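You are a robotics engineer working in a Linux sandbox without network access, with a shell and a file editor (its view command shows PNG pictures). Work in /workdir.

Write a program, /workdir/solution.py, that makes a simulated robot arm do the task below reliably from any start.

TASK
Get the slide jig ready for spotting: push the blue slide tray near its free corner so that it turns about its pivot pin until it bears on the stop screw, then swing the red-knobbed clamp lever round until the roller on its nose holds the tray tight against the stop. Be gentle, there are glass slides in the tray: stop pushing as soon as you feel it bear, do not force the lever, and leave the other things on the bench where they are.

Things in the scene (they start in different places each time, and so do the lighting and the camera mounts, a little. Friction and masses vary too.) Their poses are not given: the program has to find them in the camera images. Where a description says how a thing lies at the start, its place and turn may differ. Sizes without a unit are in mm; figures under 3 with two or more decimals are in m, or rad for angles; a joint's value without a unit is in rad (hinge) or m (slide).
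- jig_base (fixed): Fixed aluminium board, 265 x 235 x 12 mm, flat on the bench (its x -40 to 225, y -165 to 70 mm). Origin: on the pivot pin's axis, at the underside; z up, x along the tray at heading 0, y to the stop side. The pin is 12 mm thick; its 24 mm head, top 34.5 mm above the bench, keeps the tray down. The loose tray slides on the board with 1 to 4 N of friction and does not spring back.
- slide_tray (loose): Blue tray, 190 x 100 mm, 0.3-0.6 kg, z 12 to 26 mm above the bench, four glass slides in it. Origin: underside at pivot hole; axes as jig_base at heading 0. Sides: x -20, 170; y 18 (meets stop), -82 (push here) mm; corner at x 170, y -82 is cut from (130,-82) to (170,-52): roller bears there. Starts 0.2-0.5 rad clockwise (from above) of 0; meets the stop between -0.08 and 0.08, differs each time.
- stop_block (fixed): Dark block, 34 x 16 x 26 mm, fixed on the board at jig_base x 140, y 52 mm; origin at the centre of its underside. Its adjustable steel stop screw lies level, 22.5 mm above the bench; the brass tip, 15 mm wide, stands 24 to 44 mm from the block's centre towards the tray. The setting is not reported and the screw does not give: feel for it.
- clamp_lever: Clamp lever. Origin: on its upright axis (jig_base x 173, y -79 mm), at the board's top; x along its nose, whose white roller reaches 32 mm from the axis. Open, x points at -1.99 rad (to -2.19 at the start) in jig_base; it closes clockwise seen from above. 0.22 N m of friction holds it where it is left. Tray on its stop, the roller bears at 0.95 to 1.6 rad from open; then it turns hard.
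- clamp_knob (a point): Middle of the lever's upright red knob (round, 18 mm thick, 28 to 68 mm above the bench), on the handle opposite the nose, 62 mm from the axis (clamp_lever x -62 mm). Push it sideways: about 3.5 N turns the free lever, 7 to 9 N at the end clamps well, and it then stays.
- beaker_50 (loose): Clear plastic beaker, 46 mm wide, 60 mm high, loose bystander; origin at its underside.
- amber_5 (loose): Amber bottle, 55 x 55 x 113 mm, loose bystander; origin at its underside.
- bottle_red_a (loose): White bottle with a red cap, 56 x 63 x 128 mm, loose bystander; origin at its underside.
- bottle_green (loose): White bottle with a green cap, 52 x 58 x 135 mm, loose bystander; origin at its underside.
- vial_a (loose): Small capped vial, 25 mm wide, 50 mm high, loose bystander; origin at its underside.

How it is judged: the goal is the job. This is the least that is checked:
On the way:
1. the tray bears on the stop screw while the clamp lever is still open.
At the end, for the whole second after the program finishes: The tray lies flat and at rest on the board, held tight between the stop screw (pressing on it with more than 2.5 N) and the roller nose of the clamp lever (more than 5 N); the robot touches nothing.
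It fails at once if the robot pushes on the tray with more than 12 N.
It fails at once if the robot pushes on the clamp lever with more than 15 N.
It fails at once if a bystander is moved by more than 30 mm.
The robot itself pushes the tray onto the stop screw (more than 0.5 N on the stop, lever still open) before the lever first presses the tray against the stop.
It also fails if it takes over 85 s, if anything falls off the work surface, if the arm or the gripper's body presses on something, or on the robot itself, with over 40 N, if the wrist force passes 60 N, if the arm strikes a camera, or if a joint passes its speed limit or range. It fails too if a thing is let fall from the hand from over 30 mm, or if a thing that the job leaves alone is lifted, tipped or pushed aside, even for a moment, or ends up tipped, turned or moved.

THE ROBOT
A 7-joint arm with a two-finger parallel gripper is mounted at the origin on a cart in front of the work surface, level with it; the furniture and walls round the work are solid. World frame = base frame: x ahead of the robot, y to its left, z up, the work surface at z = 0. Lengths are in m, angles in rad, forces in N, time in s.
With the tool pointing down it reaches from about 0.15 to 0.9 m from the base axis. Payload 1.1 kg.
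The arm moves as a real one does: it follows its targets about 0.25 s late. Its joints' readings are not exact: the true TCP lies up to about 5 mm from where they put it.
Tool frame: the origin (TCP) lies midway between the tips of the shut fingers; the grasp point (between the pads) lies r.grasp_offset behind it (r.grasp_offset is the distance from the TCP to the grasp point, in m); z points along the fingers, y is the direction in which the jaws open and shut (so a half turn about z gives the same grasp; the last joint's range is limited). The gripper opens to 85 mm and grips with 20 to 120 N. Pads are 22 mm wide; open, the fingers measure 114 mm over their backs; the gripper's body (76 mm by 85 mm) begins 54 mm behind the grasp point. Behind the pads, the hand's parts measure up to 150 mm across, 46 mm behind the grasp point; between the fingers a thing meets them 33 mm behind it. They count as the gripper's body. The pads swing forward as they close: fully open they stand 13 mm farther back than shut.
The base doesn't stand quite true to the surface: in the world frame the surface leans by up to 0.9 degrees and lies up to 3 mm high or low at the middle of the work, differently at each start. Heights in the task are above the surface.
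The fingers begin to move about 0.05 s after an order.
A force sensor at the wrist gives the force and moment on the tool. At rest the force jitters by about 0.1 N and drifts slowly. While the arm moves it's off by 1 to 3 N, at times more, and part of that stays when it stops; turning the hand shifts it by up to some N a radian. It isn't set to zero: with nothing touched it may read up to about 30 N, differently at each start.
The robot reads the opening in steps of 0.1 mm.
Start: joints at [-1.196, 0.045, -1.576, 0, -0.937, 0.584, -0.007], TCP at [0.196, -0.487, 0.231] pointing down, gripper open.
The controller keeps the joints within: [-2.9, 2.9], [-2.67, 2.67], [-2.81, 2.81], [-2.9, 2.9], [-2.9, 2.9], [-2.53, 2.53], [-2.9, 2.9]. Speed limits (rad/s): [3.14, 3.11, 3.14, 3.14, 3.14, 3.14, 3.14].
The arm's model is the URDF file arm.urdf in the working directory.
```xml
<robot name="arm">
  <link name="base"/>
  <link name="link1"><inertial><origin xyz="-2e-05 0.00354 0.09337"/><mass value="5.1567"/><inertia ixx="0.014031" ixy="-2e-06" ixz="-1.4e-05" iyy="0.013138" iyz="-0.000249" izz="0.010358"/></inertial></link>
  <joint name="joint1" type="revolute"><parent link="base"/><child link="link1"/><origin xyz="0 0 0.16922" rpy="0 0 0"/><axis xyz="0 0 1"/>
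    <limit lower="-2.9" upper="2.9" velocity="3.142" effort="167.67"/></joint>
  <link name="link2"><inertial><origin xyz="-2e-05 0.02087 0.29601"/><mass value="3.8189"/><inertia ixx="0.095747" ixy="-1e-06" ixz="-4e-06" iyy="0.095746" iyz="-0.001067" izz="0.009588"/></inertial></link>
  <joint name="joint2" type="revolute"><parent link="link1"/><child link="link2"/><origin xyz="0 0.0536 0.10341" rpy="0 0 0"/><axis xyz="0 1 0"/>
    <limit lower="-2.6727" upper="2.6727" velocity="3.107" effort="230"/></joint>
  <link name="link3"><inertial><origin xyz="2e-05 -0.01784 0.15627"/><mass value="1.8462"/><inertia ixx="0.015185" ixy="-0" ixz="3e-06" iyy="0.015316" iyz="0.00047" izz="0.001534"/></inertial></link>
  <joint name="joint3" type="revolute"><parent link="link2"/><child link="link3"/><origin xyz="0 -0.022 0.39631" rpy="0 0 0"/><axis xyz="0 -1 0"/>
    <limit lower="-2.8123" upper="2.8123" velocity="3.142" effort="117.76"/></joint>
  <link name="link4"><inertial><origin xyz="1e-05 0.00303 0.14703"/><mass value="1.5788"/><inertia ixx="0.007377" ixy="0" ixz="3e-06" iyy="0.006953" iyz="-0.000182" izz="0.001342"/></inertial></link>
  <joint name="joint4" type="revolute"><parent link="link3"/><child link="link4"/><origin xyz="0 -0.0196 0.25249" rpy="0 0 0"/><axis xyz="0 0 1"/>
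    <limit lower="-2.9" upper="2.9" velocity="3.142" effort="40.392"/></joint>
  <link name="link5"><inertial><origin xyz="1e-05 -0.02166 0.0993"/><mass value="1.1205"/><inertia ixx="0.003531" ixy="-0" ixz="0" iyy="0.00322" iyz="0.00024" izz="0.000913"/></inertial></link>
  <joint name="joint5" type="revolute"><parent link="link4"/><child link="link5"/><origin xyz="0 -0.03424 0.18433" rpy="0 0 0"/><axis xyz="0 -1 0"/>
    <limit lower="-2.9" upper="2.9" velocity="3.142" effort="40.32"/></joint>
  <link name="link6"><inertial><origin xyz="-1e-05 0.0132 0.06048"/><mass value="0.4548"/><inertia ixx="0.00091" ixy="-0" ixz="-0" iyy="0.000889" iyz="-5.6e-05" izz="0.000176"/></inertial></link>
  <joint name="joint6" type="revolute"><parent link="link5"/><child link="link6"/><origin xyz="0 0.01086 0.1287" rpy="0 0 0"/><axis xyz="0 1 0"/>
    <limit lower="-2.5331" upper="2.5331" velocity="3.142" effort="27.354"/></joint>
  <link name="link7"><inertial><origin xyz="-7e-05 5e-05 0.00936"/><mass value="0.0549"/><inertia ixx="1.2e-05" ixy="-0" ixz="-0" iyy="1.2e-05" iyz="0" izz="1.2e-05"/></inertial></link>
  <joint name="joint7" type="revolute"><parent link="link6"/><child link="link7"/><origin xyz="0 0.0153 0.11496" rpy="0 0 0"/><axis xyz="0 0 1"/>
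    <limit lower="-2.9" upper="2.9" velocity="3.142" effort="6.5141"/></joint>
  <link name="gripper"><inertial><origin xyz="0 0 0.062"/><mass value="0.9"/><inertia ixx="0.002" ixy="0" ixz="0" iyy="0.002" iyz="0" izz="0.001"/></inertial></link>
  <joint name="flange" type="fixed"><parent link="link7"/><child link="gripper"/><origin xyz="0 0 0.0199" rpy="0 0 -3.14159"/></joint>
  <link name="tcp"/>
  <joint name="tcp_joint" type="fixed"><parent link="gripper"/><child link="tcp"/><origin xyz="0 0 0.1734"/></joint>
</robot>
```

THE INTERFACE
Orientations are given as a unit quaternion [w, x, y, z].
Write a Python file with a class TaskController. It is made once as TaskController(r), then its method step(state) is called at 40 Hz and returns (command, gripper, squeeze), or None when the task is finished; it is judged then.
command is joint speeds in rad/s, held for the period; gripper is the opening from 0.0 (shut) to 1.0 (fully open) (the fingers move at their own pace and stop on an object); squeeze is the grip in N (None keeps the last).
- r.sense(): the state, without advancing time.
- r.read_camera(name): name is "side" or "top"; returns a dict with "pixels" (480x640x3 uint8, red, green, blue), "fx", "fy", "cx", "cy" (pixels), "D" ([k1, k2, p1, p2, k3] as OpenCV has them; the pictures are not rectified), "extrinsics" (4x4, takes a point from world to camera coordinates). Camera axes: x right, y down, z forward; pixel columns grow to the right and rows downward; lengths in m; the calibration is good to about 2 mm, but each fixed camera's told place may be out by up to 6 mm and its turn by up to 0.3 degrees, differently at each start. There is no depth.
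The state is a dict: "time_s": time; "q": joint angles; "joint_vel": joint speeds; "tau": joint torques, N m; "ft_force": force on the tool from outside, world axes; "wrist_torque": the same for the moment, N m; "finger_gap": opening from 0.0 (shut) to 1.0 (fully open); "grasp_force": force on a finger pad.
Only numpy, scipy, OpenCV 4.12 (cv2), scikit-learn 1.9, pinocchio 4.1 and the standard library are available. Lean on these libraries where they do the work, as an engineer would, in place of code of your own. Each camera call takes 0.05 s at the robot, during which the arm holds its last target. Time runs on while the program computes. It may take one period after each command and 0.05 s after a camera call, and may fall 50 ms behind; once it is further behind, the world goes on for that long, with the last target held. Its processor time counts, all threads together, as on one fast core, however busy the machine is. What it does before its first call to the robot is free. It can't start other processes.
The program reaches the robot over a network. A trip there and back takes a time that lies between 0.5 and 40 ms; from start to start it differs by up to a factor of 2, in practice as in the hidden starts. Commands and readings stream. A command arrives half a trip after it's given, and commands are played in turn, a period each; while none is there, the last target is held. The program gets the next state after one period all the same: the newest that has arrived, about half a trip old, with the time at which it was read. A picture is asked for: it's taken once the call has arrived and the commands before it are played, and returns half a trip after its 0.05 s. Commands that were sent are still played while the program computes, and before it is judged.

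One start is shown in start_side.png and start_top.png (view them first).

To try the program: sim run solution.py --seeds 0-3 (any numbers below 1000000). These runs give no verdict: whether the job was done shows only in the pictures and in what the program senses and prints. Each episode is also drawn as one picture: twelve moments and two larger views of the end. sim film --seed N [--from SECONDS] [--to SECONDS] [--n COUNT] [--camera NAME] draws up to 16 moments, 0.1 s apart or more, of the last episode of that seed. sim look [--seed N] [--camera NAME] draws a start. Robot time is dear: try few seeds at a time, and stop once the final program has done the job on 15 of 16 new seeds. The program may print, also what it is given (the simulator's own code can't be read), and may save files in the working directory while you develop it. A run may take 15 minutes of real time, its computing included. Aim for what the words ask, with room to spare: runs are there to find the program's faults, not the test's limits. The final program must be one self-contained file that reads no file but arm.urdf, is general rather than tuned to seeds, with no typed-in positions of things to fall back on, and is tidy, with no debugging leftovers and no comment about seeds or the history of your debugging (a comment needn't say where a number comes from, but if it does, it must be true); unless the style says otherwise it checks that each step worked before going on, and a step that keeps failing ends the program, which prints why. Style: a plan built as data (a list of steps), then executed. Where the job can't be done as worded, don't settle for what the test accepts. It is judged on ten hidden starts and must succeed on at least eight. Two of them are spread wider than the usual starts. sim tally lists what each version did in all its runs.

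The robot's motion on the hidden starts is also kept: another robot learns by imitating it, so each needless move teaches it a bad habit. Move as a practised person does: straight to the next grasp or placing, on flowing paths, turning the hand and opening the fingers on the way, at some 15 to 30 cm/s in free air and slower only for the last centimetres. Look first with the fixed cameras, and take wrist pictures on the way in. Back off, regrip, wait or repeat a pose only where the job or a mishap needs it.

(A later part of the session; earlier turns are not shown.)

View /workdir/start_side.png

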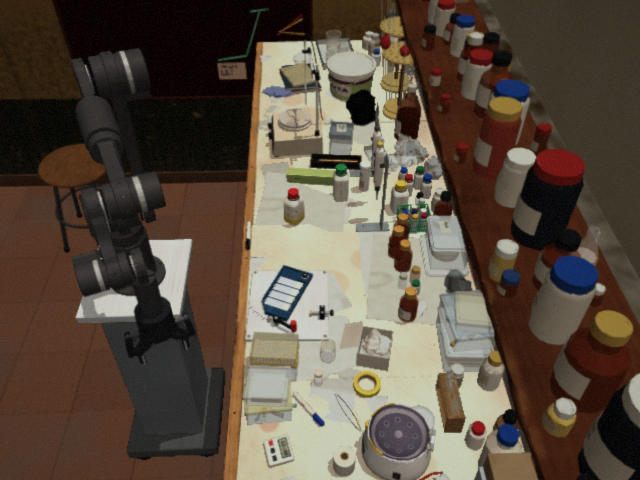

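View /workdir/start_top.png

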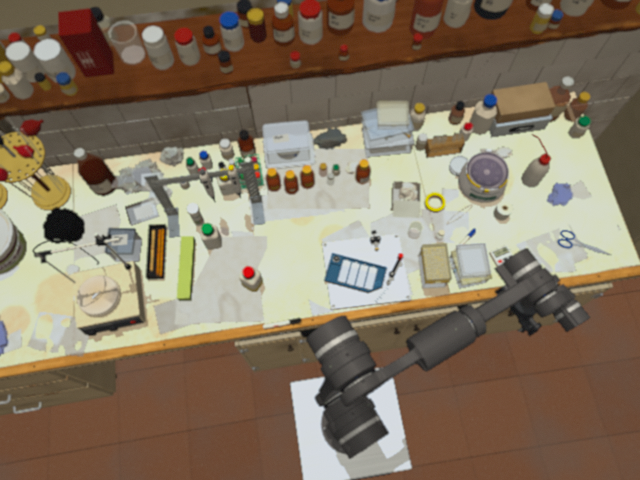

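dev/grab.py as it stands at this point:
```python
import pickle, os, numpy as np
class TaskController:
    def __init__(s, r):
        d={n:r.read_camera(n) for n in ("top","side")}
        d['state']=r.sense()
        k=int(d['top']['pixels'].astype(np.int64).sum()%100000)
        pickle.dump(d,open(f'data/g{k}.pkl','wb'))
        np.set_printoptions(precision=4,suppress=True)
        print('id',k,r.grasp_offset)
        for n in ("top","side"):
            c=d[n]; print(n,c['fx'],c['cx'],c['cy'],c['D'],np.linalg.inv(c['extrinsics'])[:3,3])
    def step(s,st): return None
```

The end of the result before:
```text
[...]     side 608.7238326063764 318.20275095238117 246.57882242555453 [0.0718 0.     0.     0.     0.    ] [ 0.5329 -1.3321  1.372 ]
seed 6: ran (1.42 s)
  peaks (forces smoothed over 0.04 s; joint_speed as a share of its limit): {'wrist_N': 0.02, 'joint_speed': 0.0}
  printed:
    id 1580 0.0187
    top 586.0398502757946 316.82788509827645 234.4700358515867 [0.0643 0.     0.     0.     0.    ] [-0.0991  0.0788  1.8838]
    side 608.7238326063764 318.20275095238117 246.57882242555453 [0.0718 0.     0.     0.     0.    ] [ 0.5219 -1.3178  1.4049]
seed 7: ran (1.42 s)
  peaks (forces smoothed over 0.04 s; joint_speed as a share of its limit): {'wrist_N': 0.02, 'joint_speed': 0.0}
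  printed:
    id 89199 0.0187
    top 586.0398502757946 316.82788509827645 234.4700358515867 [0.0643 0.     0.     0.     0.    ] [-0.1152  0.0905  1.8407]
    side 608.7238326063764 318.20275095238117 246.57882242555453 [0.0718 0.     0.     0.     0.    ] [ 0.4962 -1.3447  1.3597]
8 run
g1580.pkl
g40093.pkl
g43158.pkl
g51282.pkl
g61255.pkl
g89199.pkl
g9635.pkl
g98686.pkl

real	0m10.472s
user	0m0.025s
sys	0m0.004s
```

```bash
cd /workdir; i=0; for k in 9635 61255 43158 98686 51282 40093 1580 89199; do [ -f data/g$k.pkl ] && mv data/g$k.pkl data/s$i.pkl; i=$((i+1)); done; ls data pics
cat > dev/ortho.py <<'E'
import pickle,cv2,numpy as np
def proj(c,P):
    E=np.array(c['extrinsics']);K=np.array([[c['fx'],0,c['cx']],[0,c['fy'],c['cy']],[0,0,1]])
    return cv2.projectPoints(P.reshape(-1,1,3),cv2.Rodrigues(E[:3,:3])[0],E[:3,3],K,np.array(c['D']))[0].reshape(-1,2)
for n in('top','side'):
  out=[]
  for s in range(8):
    d=pickle.load(open(f'data/s{s}.pkl','rb'));c=d[n]
    X,Y=np.meshgrid(np.arange(0.85,0.2,-0.0015),np.arange(0.35,-0.4,-0.0015),indexing='ij')
    uv=proj(c,np.stack([X,Y,X*0+0.026],-1)).reshape(X.shape+(2,)).astype('f')
    out.append(cv2.remap(c['pixels'],uv[...,0],uv[...,1],cv2.INTER_CUBIC)[...,::-1])
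  cv2.imwrite(f'pics/o_{n}.png',np.vstack([np.hstack(out[:4]),np.hstack(out[4:])]))
E
python dev/ortho.py
```

View /workdir/pics/o_top.png

View /workdir/pics/o_side.png

```text
data:
s0.pkl
s1.pkl
s2.pkl
s3.pkl
s4.pkl
s5.pkl
s6.pkl
s7.pkl

pics:
look_1.png
look_2.png
z.png
```

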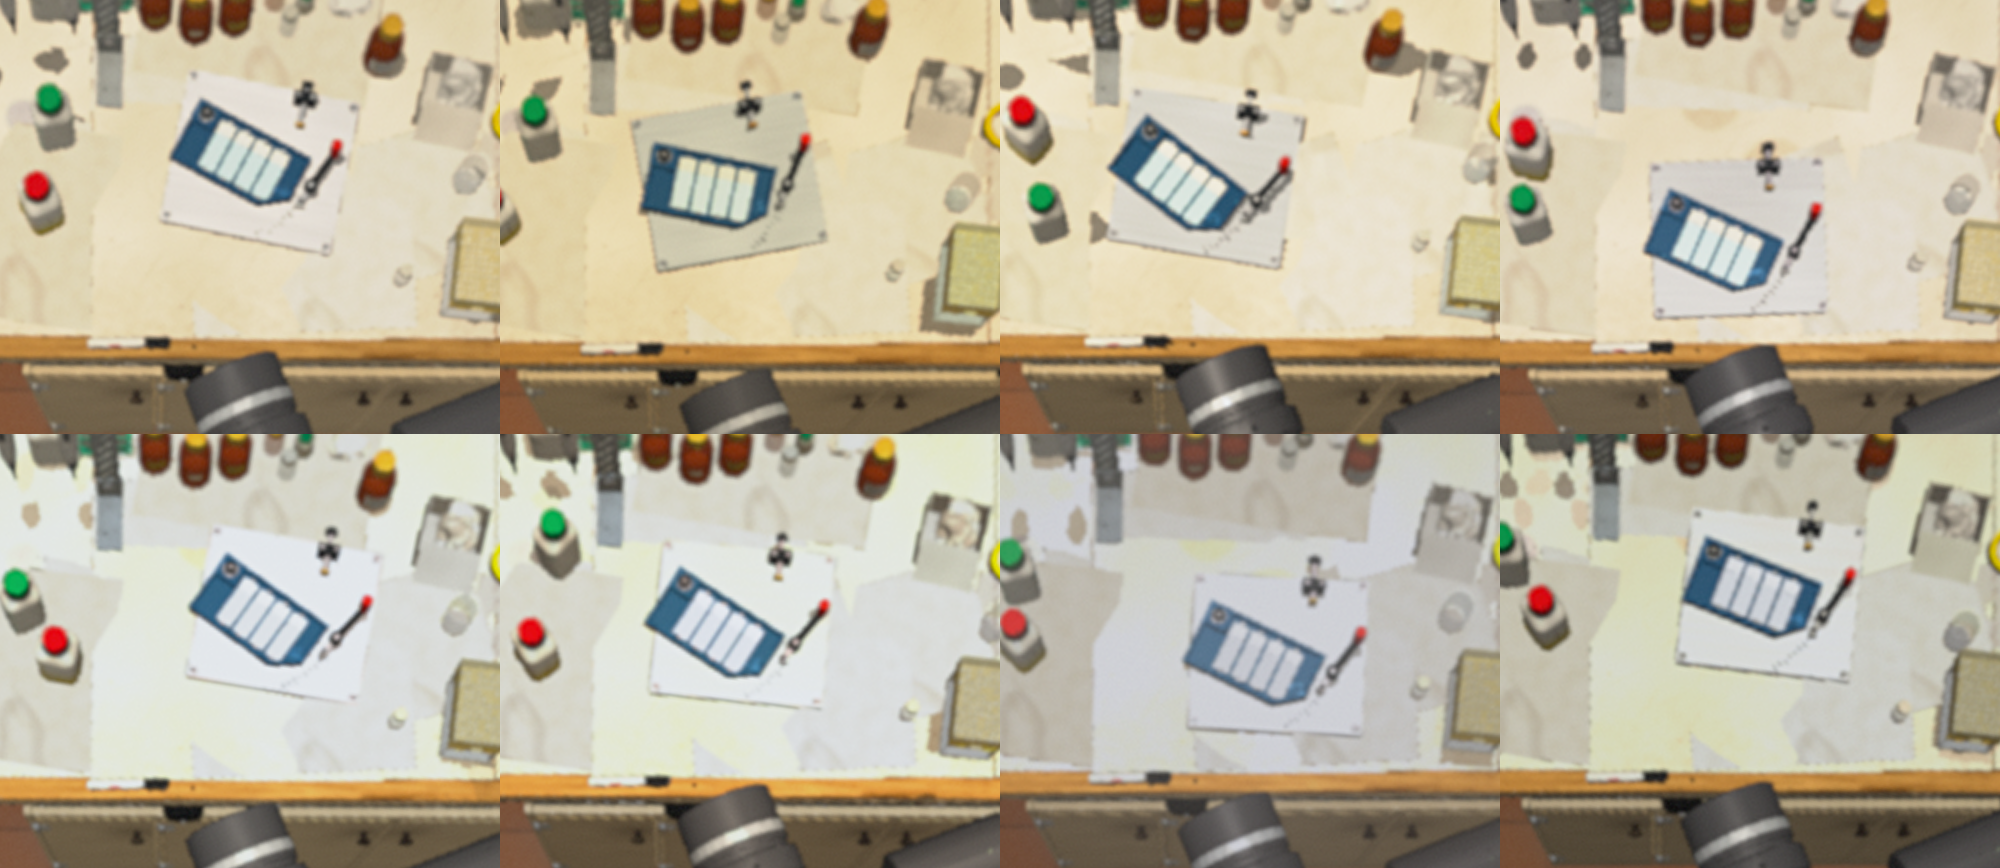

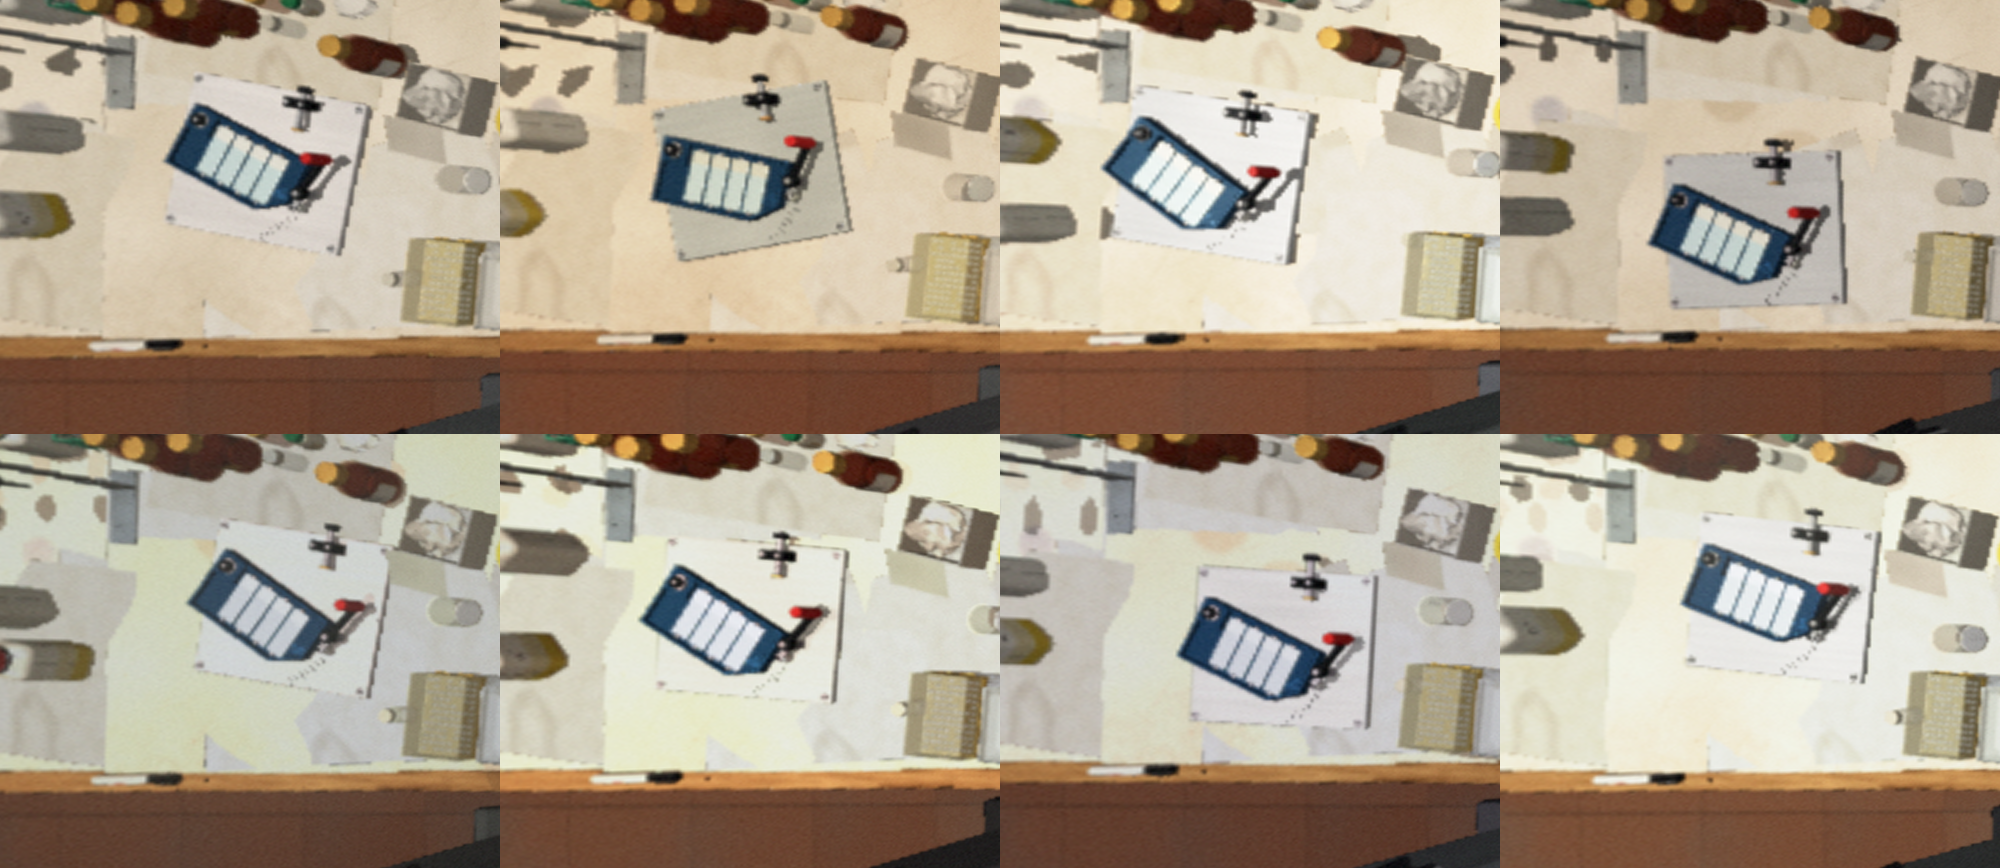

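```bash
cd /workdir; cat > dev/vision.py <<'E'
from dataclasses import dataclass

import cv2
import numpy as np
from scipy.ndimage import map_coordinates
from scipy.optimize import least_squares

# The jig, in its own frames (m, rad); heights are above the bench.
BOARD_TOP = 0.012
TRAY_TOP = 0.026
TRAY_OUTLINE = np.array([[-20, -82], [130, -82], [170, -52], [170, 18], [-20, 18]]) * 1e-3
TRAY_PUSH_SIDE = -0.082
TRAY_STOP_SIDE = 0.018
STOP_TURN_LIMIT = 0.08
BLOCK_CENTRE = np.array([0.140, 0.052])
BLOCK_SIZE = np.array([0.034, 0.016, 0.026])
SCREW_HEIGHT = 0.0225
SCREW_TIP_RADIUS = 0.0075
LEVER_AXIS = np.array([0.173, -0.079])
LEVER_OPEN = -1.99
KNOB_ARM = 0.062
KNOB_RADIUS = 0.009
KNOB_BOTTOM, KNOB_TOP = 0.028, 0.068


class StepFailed(Exception):
    """A step of the plan did not do what it should."""


def unit(angle):
    return np.array([np.cos(angle), np.sin(angle)])


def rot(angle):
    c, s = np.cos(angle), np.sin(angle)
    return np.array([[c, -s], [s, c]])


def wrap(angle, period=2 * np.pi):
    return (angle + period / 2) % period - period / 2


def at_height(xy, z):
    xy = np.asarray(xy)
    return np.concatenate([xy, np.full(xy.shape[:-1] + (1,), z)], axis=-1)


def prism(outline, bottom, top):
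    return np.vstack([at_height(outline, bottom), at_height(outline, top)])


@dataclass
class Jig:
    """What is known of the jig."""
    pivot: np.ndarray    # world x, y of the pivot pin
    heading: float       # of the board, in the world
    tray_turn: float     # of the tray, on the board
    stop_turn: float     # the tray's turn when it is on the stop
    swing: float         # of the lever, clockwise from open

    def knob_bearing(self, swing):
        return self.heading + LEVER_OPEN + np.pi - swing

    def lever_axis(self):
        return self.pivot + rot(self.heading) @ LEVER_AXIS

    def knob(self, swing):
        return self.lever_axis() + KNOB_ARM * unit(self.knob_bearing(swing))


class View:
    """One calibrated picture, and the search for the jig in it."""

    def __init__(self, shot):
        self.rgb = np.asarray(shot["pixels"], np.float32)
        self.matrix = np.array([[shot["fx"], 0, shot["cx"]], [0, shot["fy"], shot["cy"]], [0, 0, 1]])
        self.distortion = np.asarray(shot["D"], float)
        self.pose = np.asarray(shot["extrinsics"], float)
        self.centre = np.linalg.inv(self.pose)[:3, 3]

    def project(self, points):
        pixels, _ = cv2.projectPoints(points.reshape(-1, 1, 3), cv2.Rodrigues(self.pose[:3, :3])[0],
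                                      self.pose[:3, 3], self.matrix, self.distortion)
        return pixels.reshape(points.shape[:-1] + (2,))

    def colours(self, points):
        pixels = self.project(points)
        where = [pixels[..., 1], pixels[..., 0]]
        return np.stack([map_coordinates(self.rgb[..., i], where, order=1, mode="nearest") for i in range(3)], -1)

    def seen_at(self, points, z):
        """Where the lines of sight through the points cross the height z."""
        rays = points - self.centre
        return self.centre[:2] + rays[..., :2] * (z - self.centre[2]) / rays[..., 2:]

    def unproject(self, pixels, z):
        flat = cv2.undistortPoints(np.asarray(pixels, float).reshape(-1, 1, 2), self.matrix, self.distortion)
        return self.seen_at(self.centre + at_height(flat[:, 0], 1.0) @ self.pose[:3, :3], z)

    def silhouette(self, corners, z):
        """The anticlockwise outline of a convex body, drawn at the height z."""
        flat = self.seen_at(corners, z)
        return flat[cv2.convexHull(flat.astype(np.float32), returnPoints=False)[:, 0]]

    def tray_silhouette(self, pose):
        return self.silhouette(prism(pose[:2] + TRAY_OUTLINE @ rot(pose[2]).T, BOARD_TOP, TRAY_TOP), TRAY_TOP)

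    def rough_tray(self):
        """x, y and heading of the tray: the blue patch that best matches its outline."""
        red, green, blue = cv2.split(cv2.GaussianBlur(self.rgb, (0, 0), 0.7))
        blueness = (blue - red) / (blue + red + 30) * (green > red)
        area = cv2.contourArea(TRAY_OUTLINE.astype(np.float32))
        best_overlap, best_pose = 0.0, None
        for level in (0.1, 0.2):
            mask = cv2.morphologyEx((blueness > level).astype(np.uint8), cv2.MORPH_CLOSE, np.ones((5, 5)))
            for contour in cv2.findContours(mask, cv2.RETR_EXTERNAL, cv2.CHAIN_APPROX_SIMPLE)[0]:
                patch = cv2.convexHull(self.unproject(contour, TRAY_TOP).astype(np.float32))
                if not 0.6 * area < cv2.contourArea(patch) < 1.6 * area:
                    continue
                for heading in np.arange(-np.pi, np.pi, 0.04):
                    pose = np.append(centroid(patch) - rot(heading) @ centroid(TRAY_OUTLINE), heading)
                    outline = self.tray_silhouette(pose)
                    shift = centroid(patch) - centroid(outline)
                    outline = (outline + shift).astype(np.float32)
                    shared = cv2.intersectConvexConvex(patch * 1e3, outline * 1e3)[0] * 1e-6
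                    overlap = shared / (cv2.contourArea(patch) + cv2.contourArea(outline) - shared)
                    if overlap > best_overlap:
                        best_overlap, best_pose = overlap, pose + np.append(shift, 0)
        self.dbg=[best_overlap]
        if best_overlap < 0.8:
            raise StepFailed("no blue patch has the shape of the tray")
        return best_pose

    def fit_tray(self, pose):
        """Refine the tray's pose on its dark-to-light outer edge."""
        across = np.linspace(-0.004, 0.009, 27)
        for _ in range(3):
            corners = self.tray_silhouette(pose)
            points, normals = [], []
            for a, b in zip(corners, np.roll(corners, -1, axis=0)):
                length = np.linalg.norm(b - a)
                for along in np.arange(0.008, length - 0.008, 0.004):
                    points.append(a + (b - a) * along / length)
                    normals.append(rot(-np.pi / 2) @ (b - a) / length)
            points, normals = np.array(points), np.array(normals)
            lines = points[:, None] + across[:, None] * normals[:, None]
            red = self.colours(at_height(lines, TRAY_TOP))[..., 0]
            slope = np.gradient(red, axis=1)
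            weight = np.maximum(slope - 0.5 * slope.max(axis=1, keepdims=True), 0) + 1e-9
            edges = points + normals * (weight @ across / weight.sum(axis=1))[:, None]
            clear = slope.max(axis=1) > 0.5 * np.median(slope.max(axis=1))
            reach, normals = np.sum(edges * normals, axis=1)[clear], normals[clear]
            fit = least_squares(lambda p: 1e3 * ((self.tray_silhouette(p) @ normals.T).max(axis=0) - reach) + p[3],
                                np.append(pose, 0), loss="cauchy", x_scale=[1e-3, 1e-3, 1e-2, 1])
            pose = fit.x[:3]
        self.dbg+=[np.median(np.abs(fit.fun)),fit.x[3]]
        if np.median(np.abs(fit.fun)) > 1.5:
            raise StepFailed("the tray's outline does not fit the picture")
        return pose

    def find_heading(self, pivot, tray_heading):
        """The board's heading: where round the pivot the dark stop block stands."""
        grid = np.mgrid[-0.5:0.5:13j, -0.4:0.4:5j, 0:1:5j].reshape(3, -1).T * BLOCK_SIZE
        headings = tray_heading + np.arange(-0.05, 0.8, 0.005)
        points = np.array([np.column_stack([pivot + (BLOCK_CENTRE + grid[:, :2]) @ rot(h).T, BOARD_TOP + grid[:, 2]])
                           for h in headings])
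        light = self.colours(points).mean(axis=(1, 2))
        darkness = 1 - light / np.percentile(light, 80)
        self.dbg+=[darkness.max()]
        if darkness.max() < 0.3:
            raise StepFailed("the stop block is not to be seen")
        return peak_centre(headings, darkness)

    def find_swing(self, jig):
        """The lever's swing: where on its circle the red knob stands."""
        grid = np.mgrid[-0.006:0.006:5j, -0.006:0.006:5j, KNOB_BOTTOM + 0.006:KNOB_TOP:5j].reshape(3, -1).T
        swings = np.arange(-0.5, 1.0, 0.01)
        colour = self.colours(np.array([grid + at_height(jig.knob(s), 0) for s in swings]))
        redness = np.maximum(colour[..., 0] / (colour.sum(axis=-1) + 20) - 0.38, 0).mean(axis=1)
        self.dbg+=[redness.max()]
        if redness.max() < 0.02:
            raise StepFailed("the red knob is not to be seen")
        return peak_centre(swings, redness)

    def find_stop_turn(self, jig):
        """The tray's turn on the stop, from where the brass tip ends against the board."""
        ys = BLOCK_CENTRE[1] - np.arange(0.054, 0.016, -0.0005)
        strip = np.stack(np.meshgrid(BLOCK_CENTRE[0] + np.linspace(-0.004, 0.004, 5), ys), axis=-1)
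        blue = self.colours(at_height(jig.pivot + strip @ rot(jig.heading).T, SCREW_HEIGHT))[..., 2].mean(axis=1)
        self.prof=blue
        shade = 1 - blue / np.maximum.accumulate(blue)
        first = np.argmax(shade > 0.15)
        tip = ys[np.argmax(shade > 0.5 * shade[first:first + 10].max())]
        return np.clip((tip - TRAY_STOP_SIDE) / BLOCK_CENTRE[0], -STOP_TURN_LIMIT, STOP_TURN_LIMIT)

    def find_jig(self):
        tray = self.fit_tray(self.rough_tray())
        heading = self.find_heading(tray[:2], tray[2])
        jig = Jig(tray[:2], heading, tray[2] - heading, 0.0, 0.0)
        jig.swing, jig.stop_turn = self.find_swing(jig), self.find_stop_turn(jig)
        return jig


def centroid(polygon):
    m = cv2.moments(polygon.astype(np.float32))
    return np.array([m["m10"], m["m01"]]) / m["m00"]


def peak_centre(x, score):
    return np.average(x, weights=np.maximum(score - 0.7 * score.max(), 0))
E
cat > dev/tv.py <<'E'
import sys,pickle,time,glob;sys.path.insert(0,'dev')
from vision import *
np.set_printoptions(precision=3,suppress=True,linewidth=200)
T=[]
for f in sorted(glob.glob('data/s*.pkl')):
    d=pickle.load(open(f,'rb'));col=[]
    for n in('top','side'):
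        t=time.process_time();v=View(d[n]);j=v.find_jig()
        print(f,n.ljust(4),j.pivot*1e3,np.array([j.heading,j.heading+j.tray_turn,j.tray_turn,j.stop_turn,j.stop_turn-j.tray_turn,j.swing]),np.array(v.dbg),round(time.process_time()-t,2))
        g=np.stack(np.meshgrid(np.arange(-.05,.27,.00066),np.arange(.1,-.18,-.00066)),-1)
        im=v.colours(at_height(j.pivot+g@rot(j.heading).T,.026))[...,::-1].astype('u1').copy()
        def dr(P,c):
            q=(P-j.pivot)@rot(j.heading);cv2.polylines(im,[np.round(np.c_[(q[:,0]+.05),(.1-q[:,1])]/.00066).astype('i4')],True,c)
        dr(v.tray_silhouette(np.r_[j.pivot,j.heading+j.tray_turn]),(0,255,0))
        dr(v.silhouette(prism(j.knob(j.swing)+.009*unit(np.arange(0,6.3,.3)).T,.028,.068),.026),(0,255,0))
        dr(v.silhouette(prism(j.lever_axis()+.005*unit(np.arange(0,6.3,.3)).T,.012,.04),.026),(0,255,0))
        dr(v.silhouette(prism(j.pivot+(BLOCK_CENTRE+np.array([[1,1],[1,-1],[-1,-1],[-1,1]])*BLOCK_SIZE[:2]/2)@rot(j.heading).T,.012,.038),.026),(0,255,0))
        y=.018+.14*j.stop_turn;dr(v.seen_at(at_height(j.pivot+np.array([[.13,y],[.15,y]])@rot(j.heading).T,.0225),.026),(0,0,255))
        col.append(im)
    T.append(np.vstack(col))
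cv2.imwrite('pics/fit.png',np.vstack([np.hstack(T[:4]),np.hstack(T[4:8])]))
E
python dev/tv.py
```

View /workdir/pics/fit.png

```bash
cd /workdir; for s in $(seq 8 37); do sim look --seed $s --camera top >/dev/null; done; python -c "
import cv2,numpy as np
T=[]
for s in range(8,38):
    a=cv2.resize(cv2.imread(f'pics/look_{s}.png')[140:340,220:480],None,fx=1.3,fy=1.3);cv2.putText(a,str(s),(5,250),0,.7,(0,255,255),2);T.append(a)
cv2.imwrite('pics/z.png',np.vstack([np.hstack(T[i:i+6]) for i in range(0,30,6)]))"; python -c "import matplotlib; print(matplotlib.__version__)"
```

View /workdir/pics/z.png

```text
Traceback (most recent call last):
  File "/workdir/dev/tv.py", line 8, in <module>
    t=time.process_time();v=View(d[n]);j=v.find_jig()
                                         ~~~~~~~~~~^^
  File "/workdir/dev/vision.py", line 197, in find_jig
    tray = self.fit_tray(self.rough_tray())
                         ~~~~~~~~~~~~~~~^^
  File "/workdir/dev/vision.py", line 131, in rough_tray
    raise StepFailed("no blue patch has the shape of the tray")
vision.StepFailed: no blue patch has the shape of the tray
```

```text
The path /workdir/pics/fit.png does not exist. Please provide a valid path.
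```

```text
[ WARN:0@0.242] global loadsave.cpp:275 findDecoder imread_('pics/look_33.png'): can't open/read file: check file path/integrity
Traceback (most recent call last):
  File "<string>", line 5, in <module>
    a=cv2.resize(cv2.imread(f'pics/look_{s}.png')[140:340,220:480],None,fx=1.3,fy=1.3);cv2.putText(a,str(s),(5,250),0,.7,(0,255,255),2);T.append(a)
                 ~~~~~~~~~~~~~~~~~~~~~~~~~~~~~~~~^^^^^^^^^^^^^^^^^
TypeError: 'NoneType' object is not subscriptable
Traceback (most recent call last):
  File "<string>", line 1, in <module>
    import matplotlib; print(matplotlib.__version__)
    ^^^^^^^^^^^^^^^^^
ModuleNotFoundError: No module named 'matplotlib'
```

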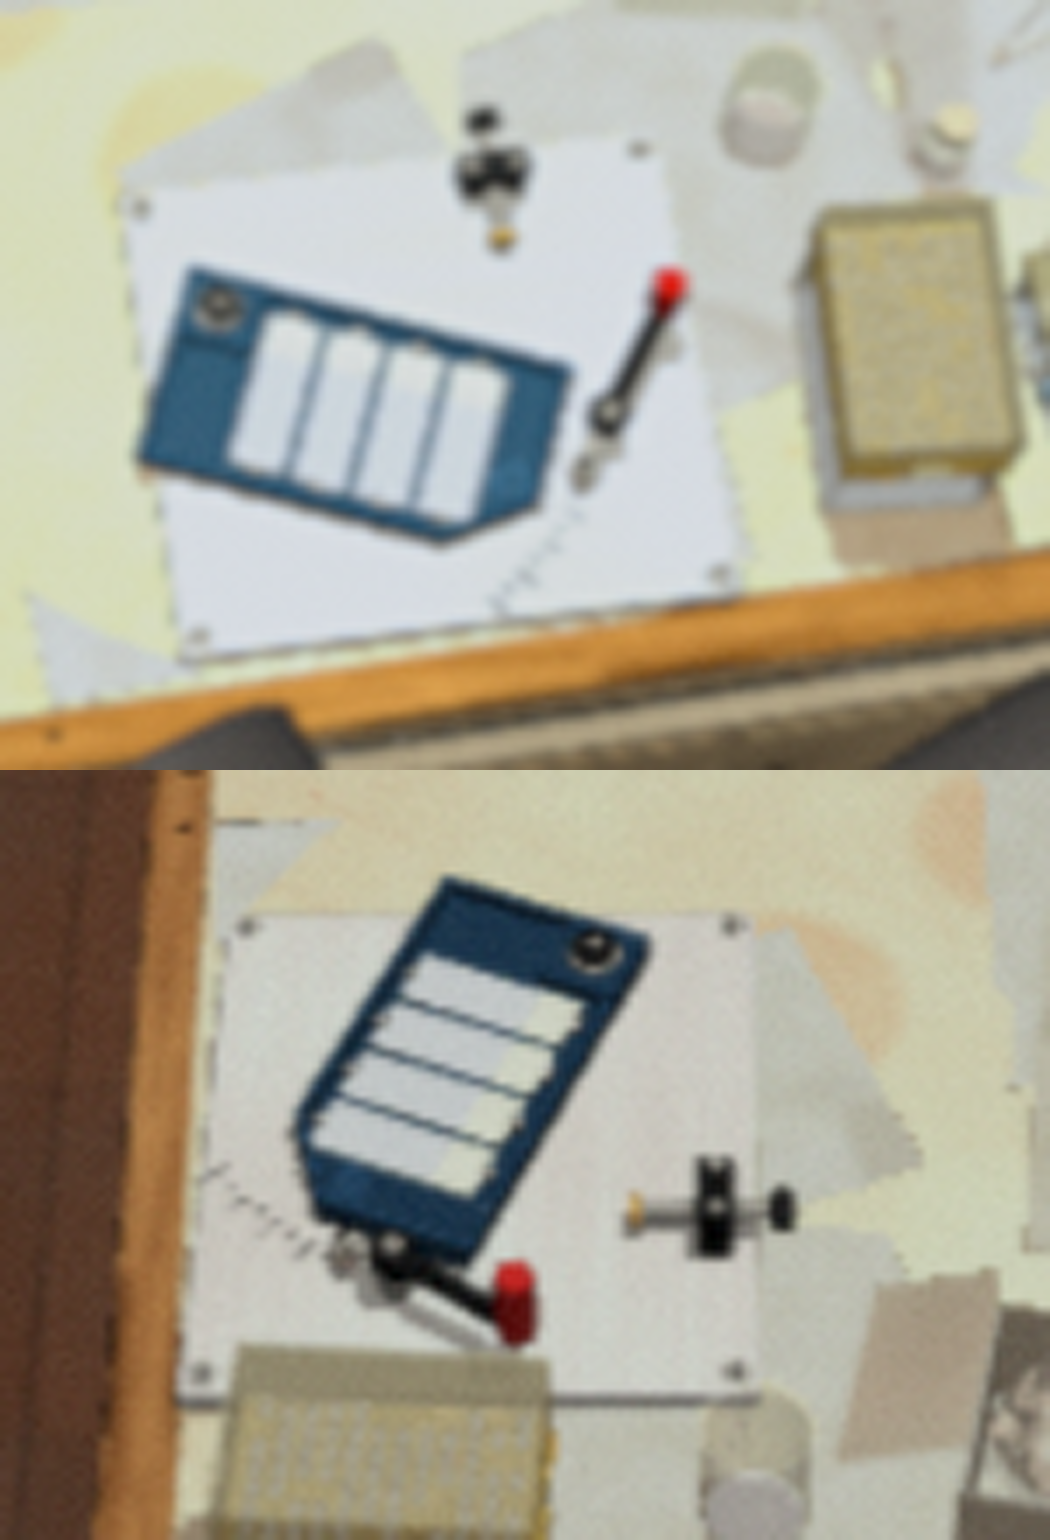

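```bash
cd /workdir; ls pics | tr '\n' ' '; sim look --seed 33 --camera top; python -c "
import cv2,numpy as np
T=[]
for s in range(8,32):
    a=cv2.resize(cv2.imread(f'pics/look_{s}.png')[140:340,220:480],None,fx=1.3,fy=1.3);cv2.putText(a,str(s),(5,250),0,.7,(0,255,255),2);T.append(a)
cv2.imwrite('pics/z.png',np.vstack([np.hstack(T[i:i+6]) for i in range(0,24,6)]))"
python - <<'E'
import sys,pickle;sys.path.insert(0,'dev')
from vision import *
d=pickle.load(open('data/s0.pkl','rb'));v=View(d['top'])
try:v.rough_tray()
except Exception as e: print(e,v.dbg)
print(centroid(TRAY_OUTLINE))
T=[]
for s in range(8):
  d=pickle.load(open(f'data/s{s}.pkl','rb'));c=[]
  for n in('top','side'):
    v=View(d[n]);red, green, blue = cv2.split(cv2.GaussianBlur(v.rgb, (0, 0), 0.7))
    b = (blue - red) / (blue + red + 30) * (green > red)
    c.append(cv2.resize(np.dstack([b>.04,b>.1,b>.2]).astype('u1')[190:310,270:390]*255,None,fx=2,fy=2,interpolation=0))
  T.append(np.vstack(c))
cv2.imwrite('pics/m.png',np.hstack(T))
E
```

View /workdir/pics/z.png

View /workdir/pics/m.png

```text
look_1.png look_10.png look_11.png look_12.png look_13.png look_14.png look_15.png look_16.png look_17.png look_18.png look_19.png look_2.png look_20.png look_21.png look_22.png look_23.png look_24.png look_25.png look_26.png look_27.png look_28.png look_29.png look_3.png look_30.png look_31.png look_32.png look_4.png look_5.png look_6.png look_7.png look_8.png look_9.png o_side.png o_top.png z.png picture: /workdir/pics/look_33.png
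no blue patch has the shape of the tray [0.0]
[ 0.07233696 -0.03069565]
```

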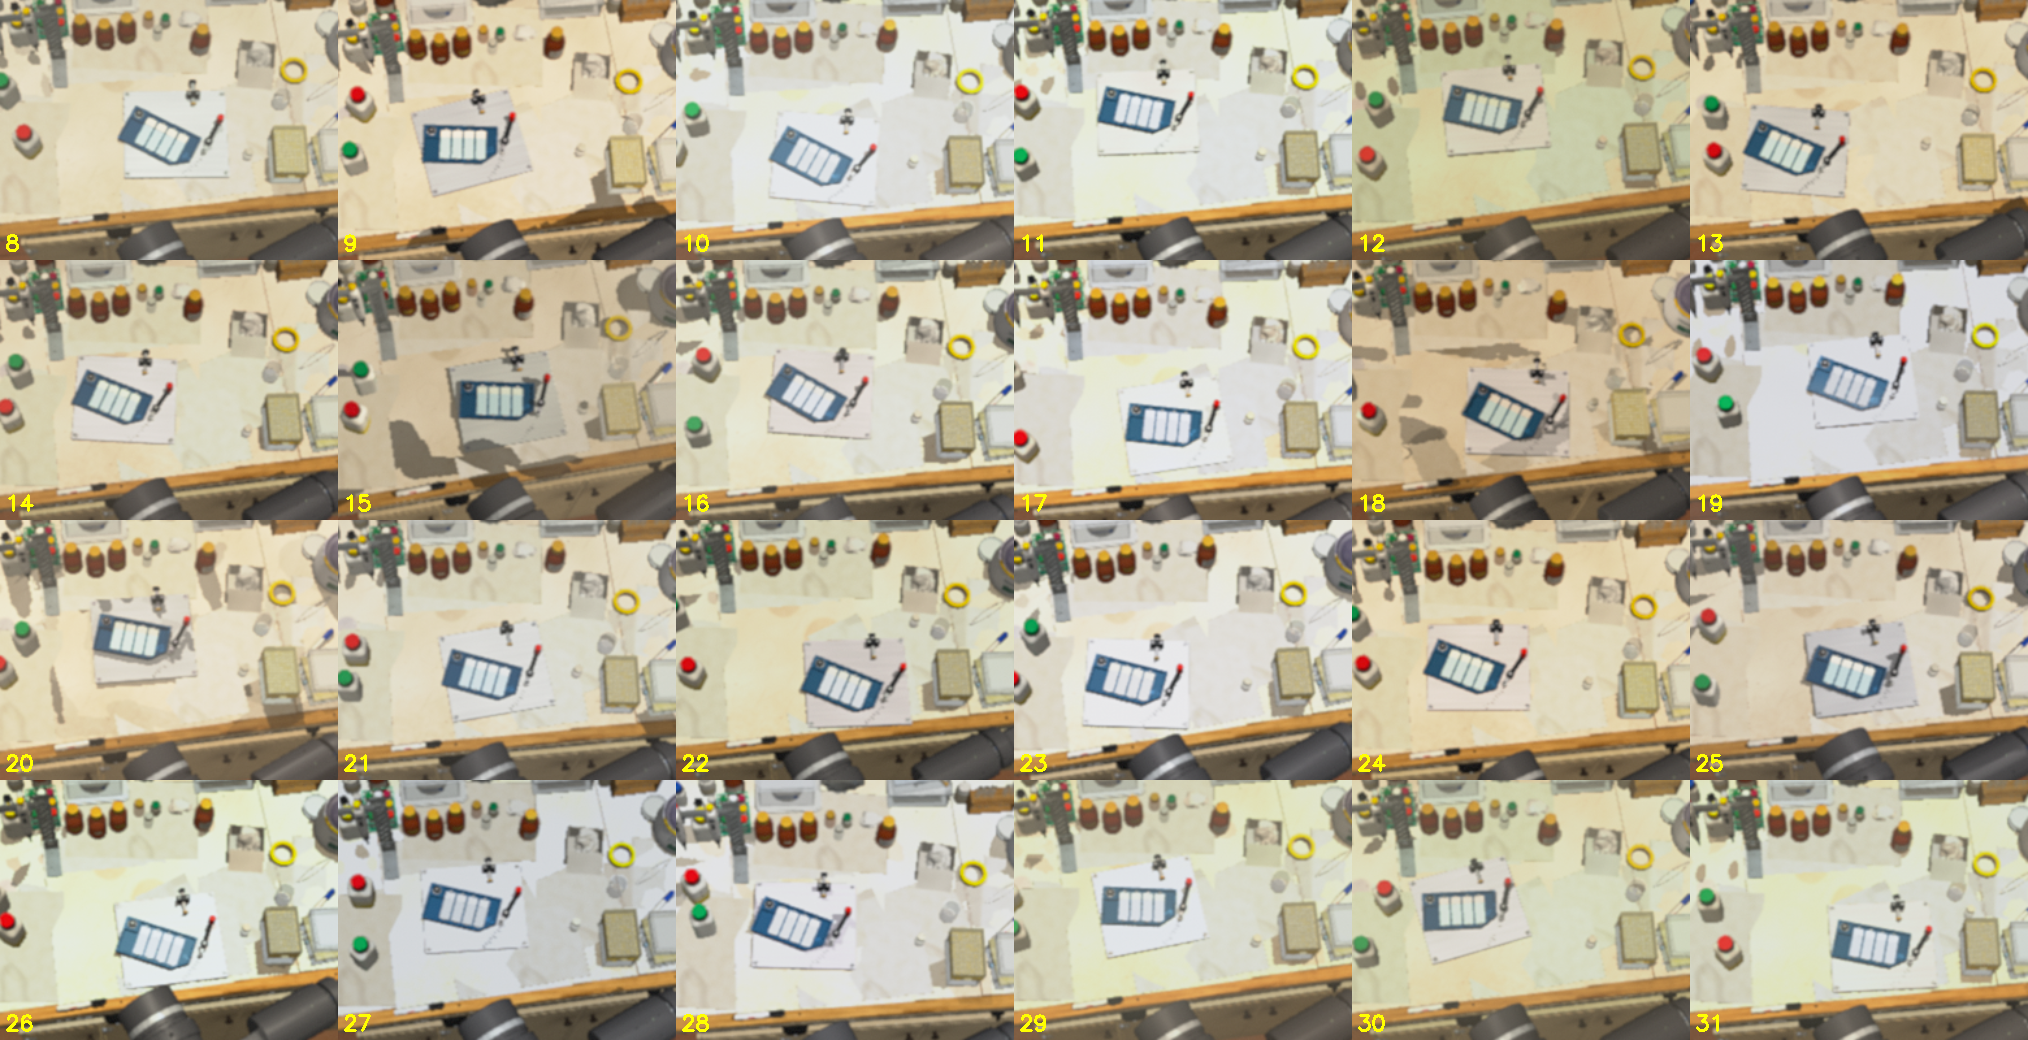

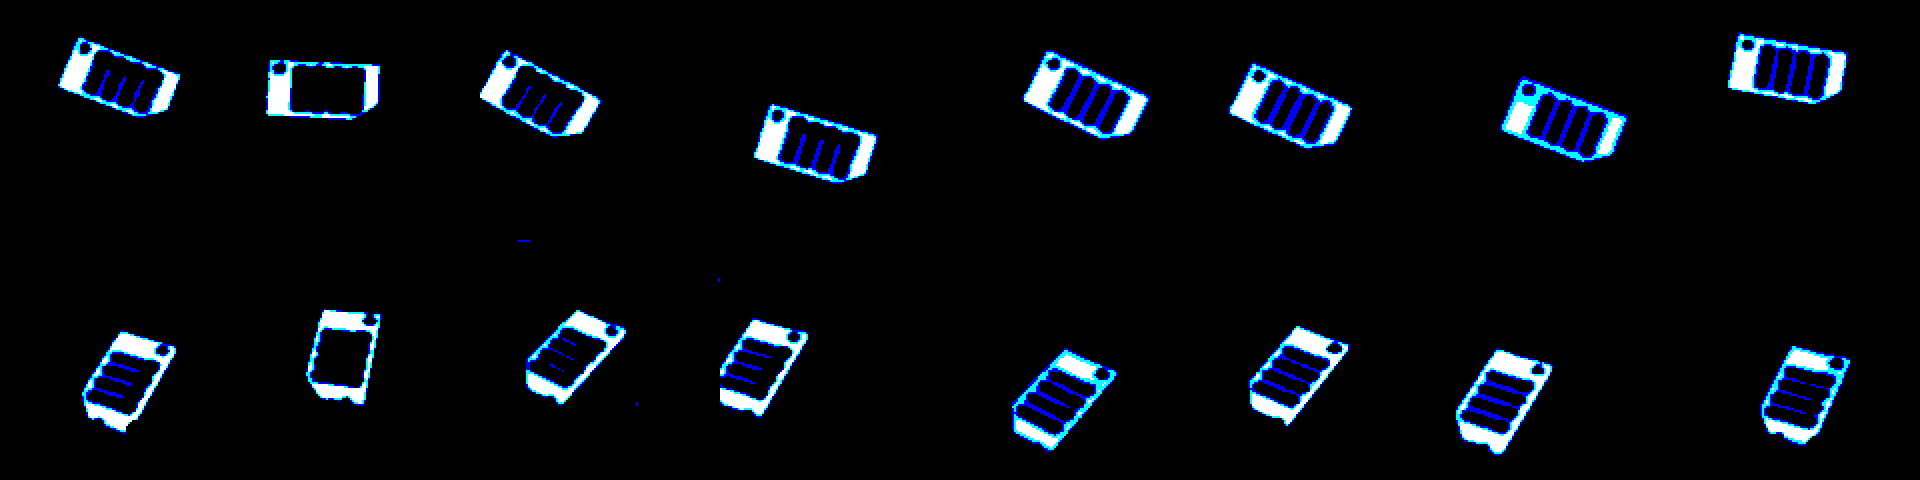

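```bash
cd /workdir; python - <<'E'
import sys,pickle;sys.path.insert(0,'dev')
from vision import *
d=pickle.load(open('data/s0.pkl','rb'));v=View(d['top'])
red, green, blue = cv2.split(cv2.GaussianBlur(v.rgb, (0, 0), 0.7))
b = (blue - red) / (blue + red + 30) * (green > red)
mask = cv2.morphologyEx((b > .1).astype(np.uint8), cv2.MORPH_CLOSE, np.ones((5, 5)))
print(cv2.contourArea(TRAY_OUTLINE.astype(np.float32)))
for c in cv2.findContours(mask, cv2.RETR_EXTERNAL, cv2.CHAIN_APPROX_SIMPLE)[0]:
    p=cv2.convexHull(v.unproject(c, TRAY_TOP).astype(np.float32))
    print(cv2.contourArea(c),cv2.contourArea(p),p.mean(0),p.shape,cv2.intersectConvexConvex(p*1e3,p*1e3+1)[0])
print(v.tray_silhouette(np.array([.6,0,0])))
E
```

```text
0.01840000029504299
0.0 0.0 [[ 0.12564647 -0.06259454]] (1, 1, 2) 0.0
0.0 0.0 [[0.4766237 1.0353022]] (2, 1, 2) 0.0
0.5 4.981816338123224e-06 [[ 0.28292227 -0.7034094 ]] (3, 1, 2) 0.5183700919151306
0.0 0.0 [[ 0.4398834 -0.8242329]] (1, 1, 2) 0.0
7.0 9.952449420502774e-05 [[ 0.46324757 -0.8177152 ]] (6, 1, 2) 84.4935302734375
18.0 0.00023939750597179454 [[ 0.5360761  -0.51580775]] (8, 1, 2) 200.12939453125
148.0 0.0024354646741078234 [[ 0.58163357 -0.08487956]] (10, 1, 2) 2315.896728515625
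5.0 7.368652824601973e-05 [[ 0.63625604 -0.06286718]] (5, 1, 2) 62.17544937133789
10.0 0.0002541209953322715 [[ 0.6572188  -0.02402474]] (8, 1, 2) 230.93820190429688
71.0 0.0009216539509031563 [[0.6979292 0.2736635]] (12, 1, 2) 871.7979736328125
0.0 0.0 [[ 0.59425056 -0.8486593 ]] (2, 1, 2) 0.0
319.0 0.010094592389219961 [[0.62854475 0.03787754]] (20, 1, 2) 9950.33984375
2.0 5.391795142983824e-05 [[ 0.6077223 -0.8660391]] (5, 1, 2) 29.614534378051758
5.0 6.730086511508304e-05 [[0.8423093  0.22077122]] (5, 1, 2) 53.46543884277344
0.5 6.7665783269887925e-06 [[0.84463406 0.16036691]] (3, 1, 2) 1.4486205577850342
2.0 2.7453516968201086e-05 [[0.88176584 0.22276942]] (4, 1, 2) 19.344287872314453
6.0 8.300482514700391e-05 [[ 0.86189437 -0.10989708]] (4, 1, 2) 64.56056213378906
1.5 2.1265500666611814e-05 [[0.94758284 0.22238341]] (4, 1, 2) 14.453092575073242
25.0 0.0003748759587169914 [[0.97345966 0.40133536]] (9, 1, 2) 343.72967529296875
44.0 0.0006524248703749791 [[0.991014   0.34706423]] (10, 1, 2) 612.3579711914062
71.5 0.001027932175029278 [[ 0.88963497 -1.0168182 ]] (14, 1, 2) 970.1204833984375
132.5 0.002053774330626368 [[ 1.0350093 -0.7184194]] (14, 1, 2) 1973.4722900390625
114.0 0.0019113412297997456 [[1.4139981 0.8350074]] (12, 1, 2) 1846.365478515625
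71.0 0.0012662760284953833 [[ 1.3710934 -1.0817324]] (12, 1, 2) 1198.704345703125
209.0 0.004068177650302651 [[1.569568   0.18404123]] (13, 1, 2) 3958.33740234375
[[ 0.77        0.018     ]
 [ 0.76336719  0.0186171 ]
 [ 0.57481095  0.0186171 ]
 [ 0.57481095 -0.08062303]
 [ 0.58       -0.082     ]
 [ 0.73       -0.082     ]
 [ 0.77       -0.052     ]]
```

```bash
cd /workdir; for s in 15 17 20 23 24 25 27 30; do sim run dev/grab.py --seeds $s >/dev/null; mv data/g*.pkl data/s$s.pkl; done
python - <<'E'
s=open('dev/vision.py').read()
s=s.replace('''        red, green, blue = cv2.split(cv2.GaussianBlur(self.rgb, (0, 0), 0.7))
        blueness = (blue - red) / (blue + red + 30) * (green > red)
''','''        light = self.rgb.sum(axis=-1)
        white = np.median(self.rgb[light > np.percentile(light, 90)], axis=0)
        red, green, blue = cv2.split(cv2.GaussianBlur(self.rgb, (0, 0), 0.7) / white)
        blueness = (blue - red) / (blue + red + 0.15) * (green > red)
''').replace("(0.1, 0.2):","(0.06, 0.1, 0.15, 0.22):")
open('dev/vision.py','w').write(s)
s=open('dev/tv.py').read()
s=s.replace("sorted(glob.glob('data/s*.pkl'))","sorted(glob.glob('data/s*.pkl'),key=lambda f:-int(f[6:-4]))")
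open('dev/tv.py','w').write(s)
E
python dev/tv.py
```

View /workdir/pics/fit.png

```text
data/s30.pkl top  [541.999  13.64 ] [-1.532 -1.973 -0.441 -0.075  0.366  0.115] [ 0.968  0.735 -0.314  0.551  0.108] 0.12
data/s30.pkl side [552.936  10.519] [-1.539 -2.015 -0.476 -0.071  0.404  0.081] [ 0.967  0.487 -0.983  0.685  0.222] 0.24
data/s27.pkl top  [523.199 -40.202] [-1.653 -2.136 -0.483 -0.08   0.403  0.161] [ 0.963  1.003 -1.253  0.549  0.161] 0.1
data/s27.pkl side [519.521 -31.542] [-1.655 -2.102 -0.447 -0.057  0.39   0.184] [ 0.968  0.582 -0.629  0.677  0.211] 0.25
data/s25.pkl top  [643.144  50.999] [-1.643 -1.902 -0.259 -0.08   0.179  0.105] [ 0.977  0.294 -0.753  0.475  0.067] 0.09
Traceback (most recent call last):
  File "/workdir/dev/tv.py", line 8, in <module>
    t=time.process_time();v=View(d[n]);j=v.find_jig()
                                         ~~~~~~~~~~^^
  File "/workdir/dev/vision.py", line 199, in find_jig
    tray = self.fit_tray(self.rough_tray())
  File "/workdir/dev/vision.py", line 160, in fit_tray
    raise StepFailed("the tray's outline does not fit the picture")
vision.StepFailed: the tray's outline does not fit the picture
```

```text
The path /workdir/pics/fit.png does not exist. Please provide a valid path.
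```

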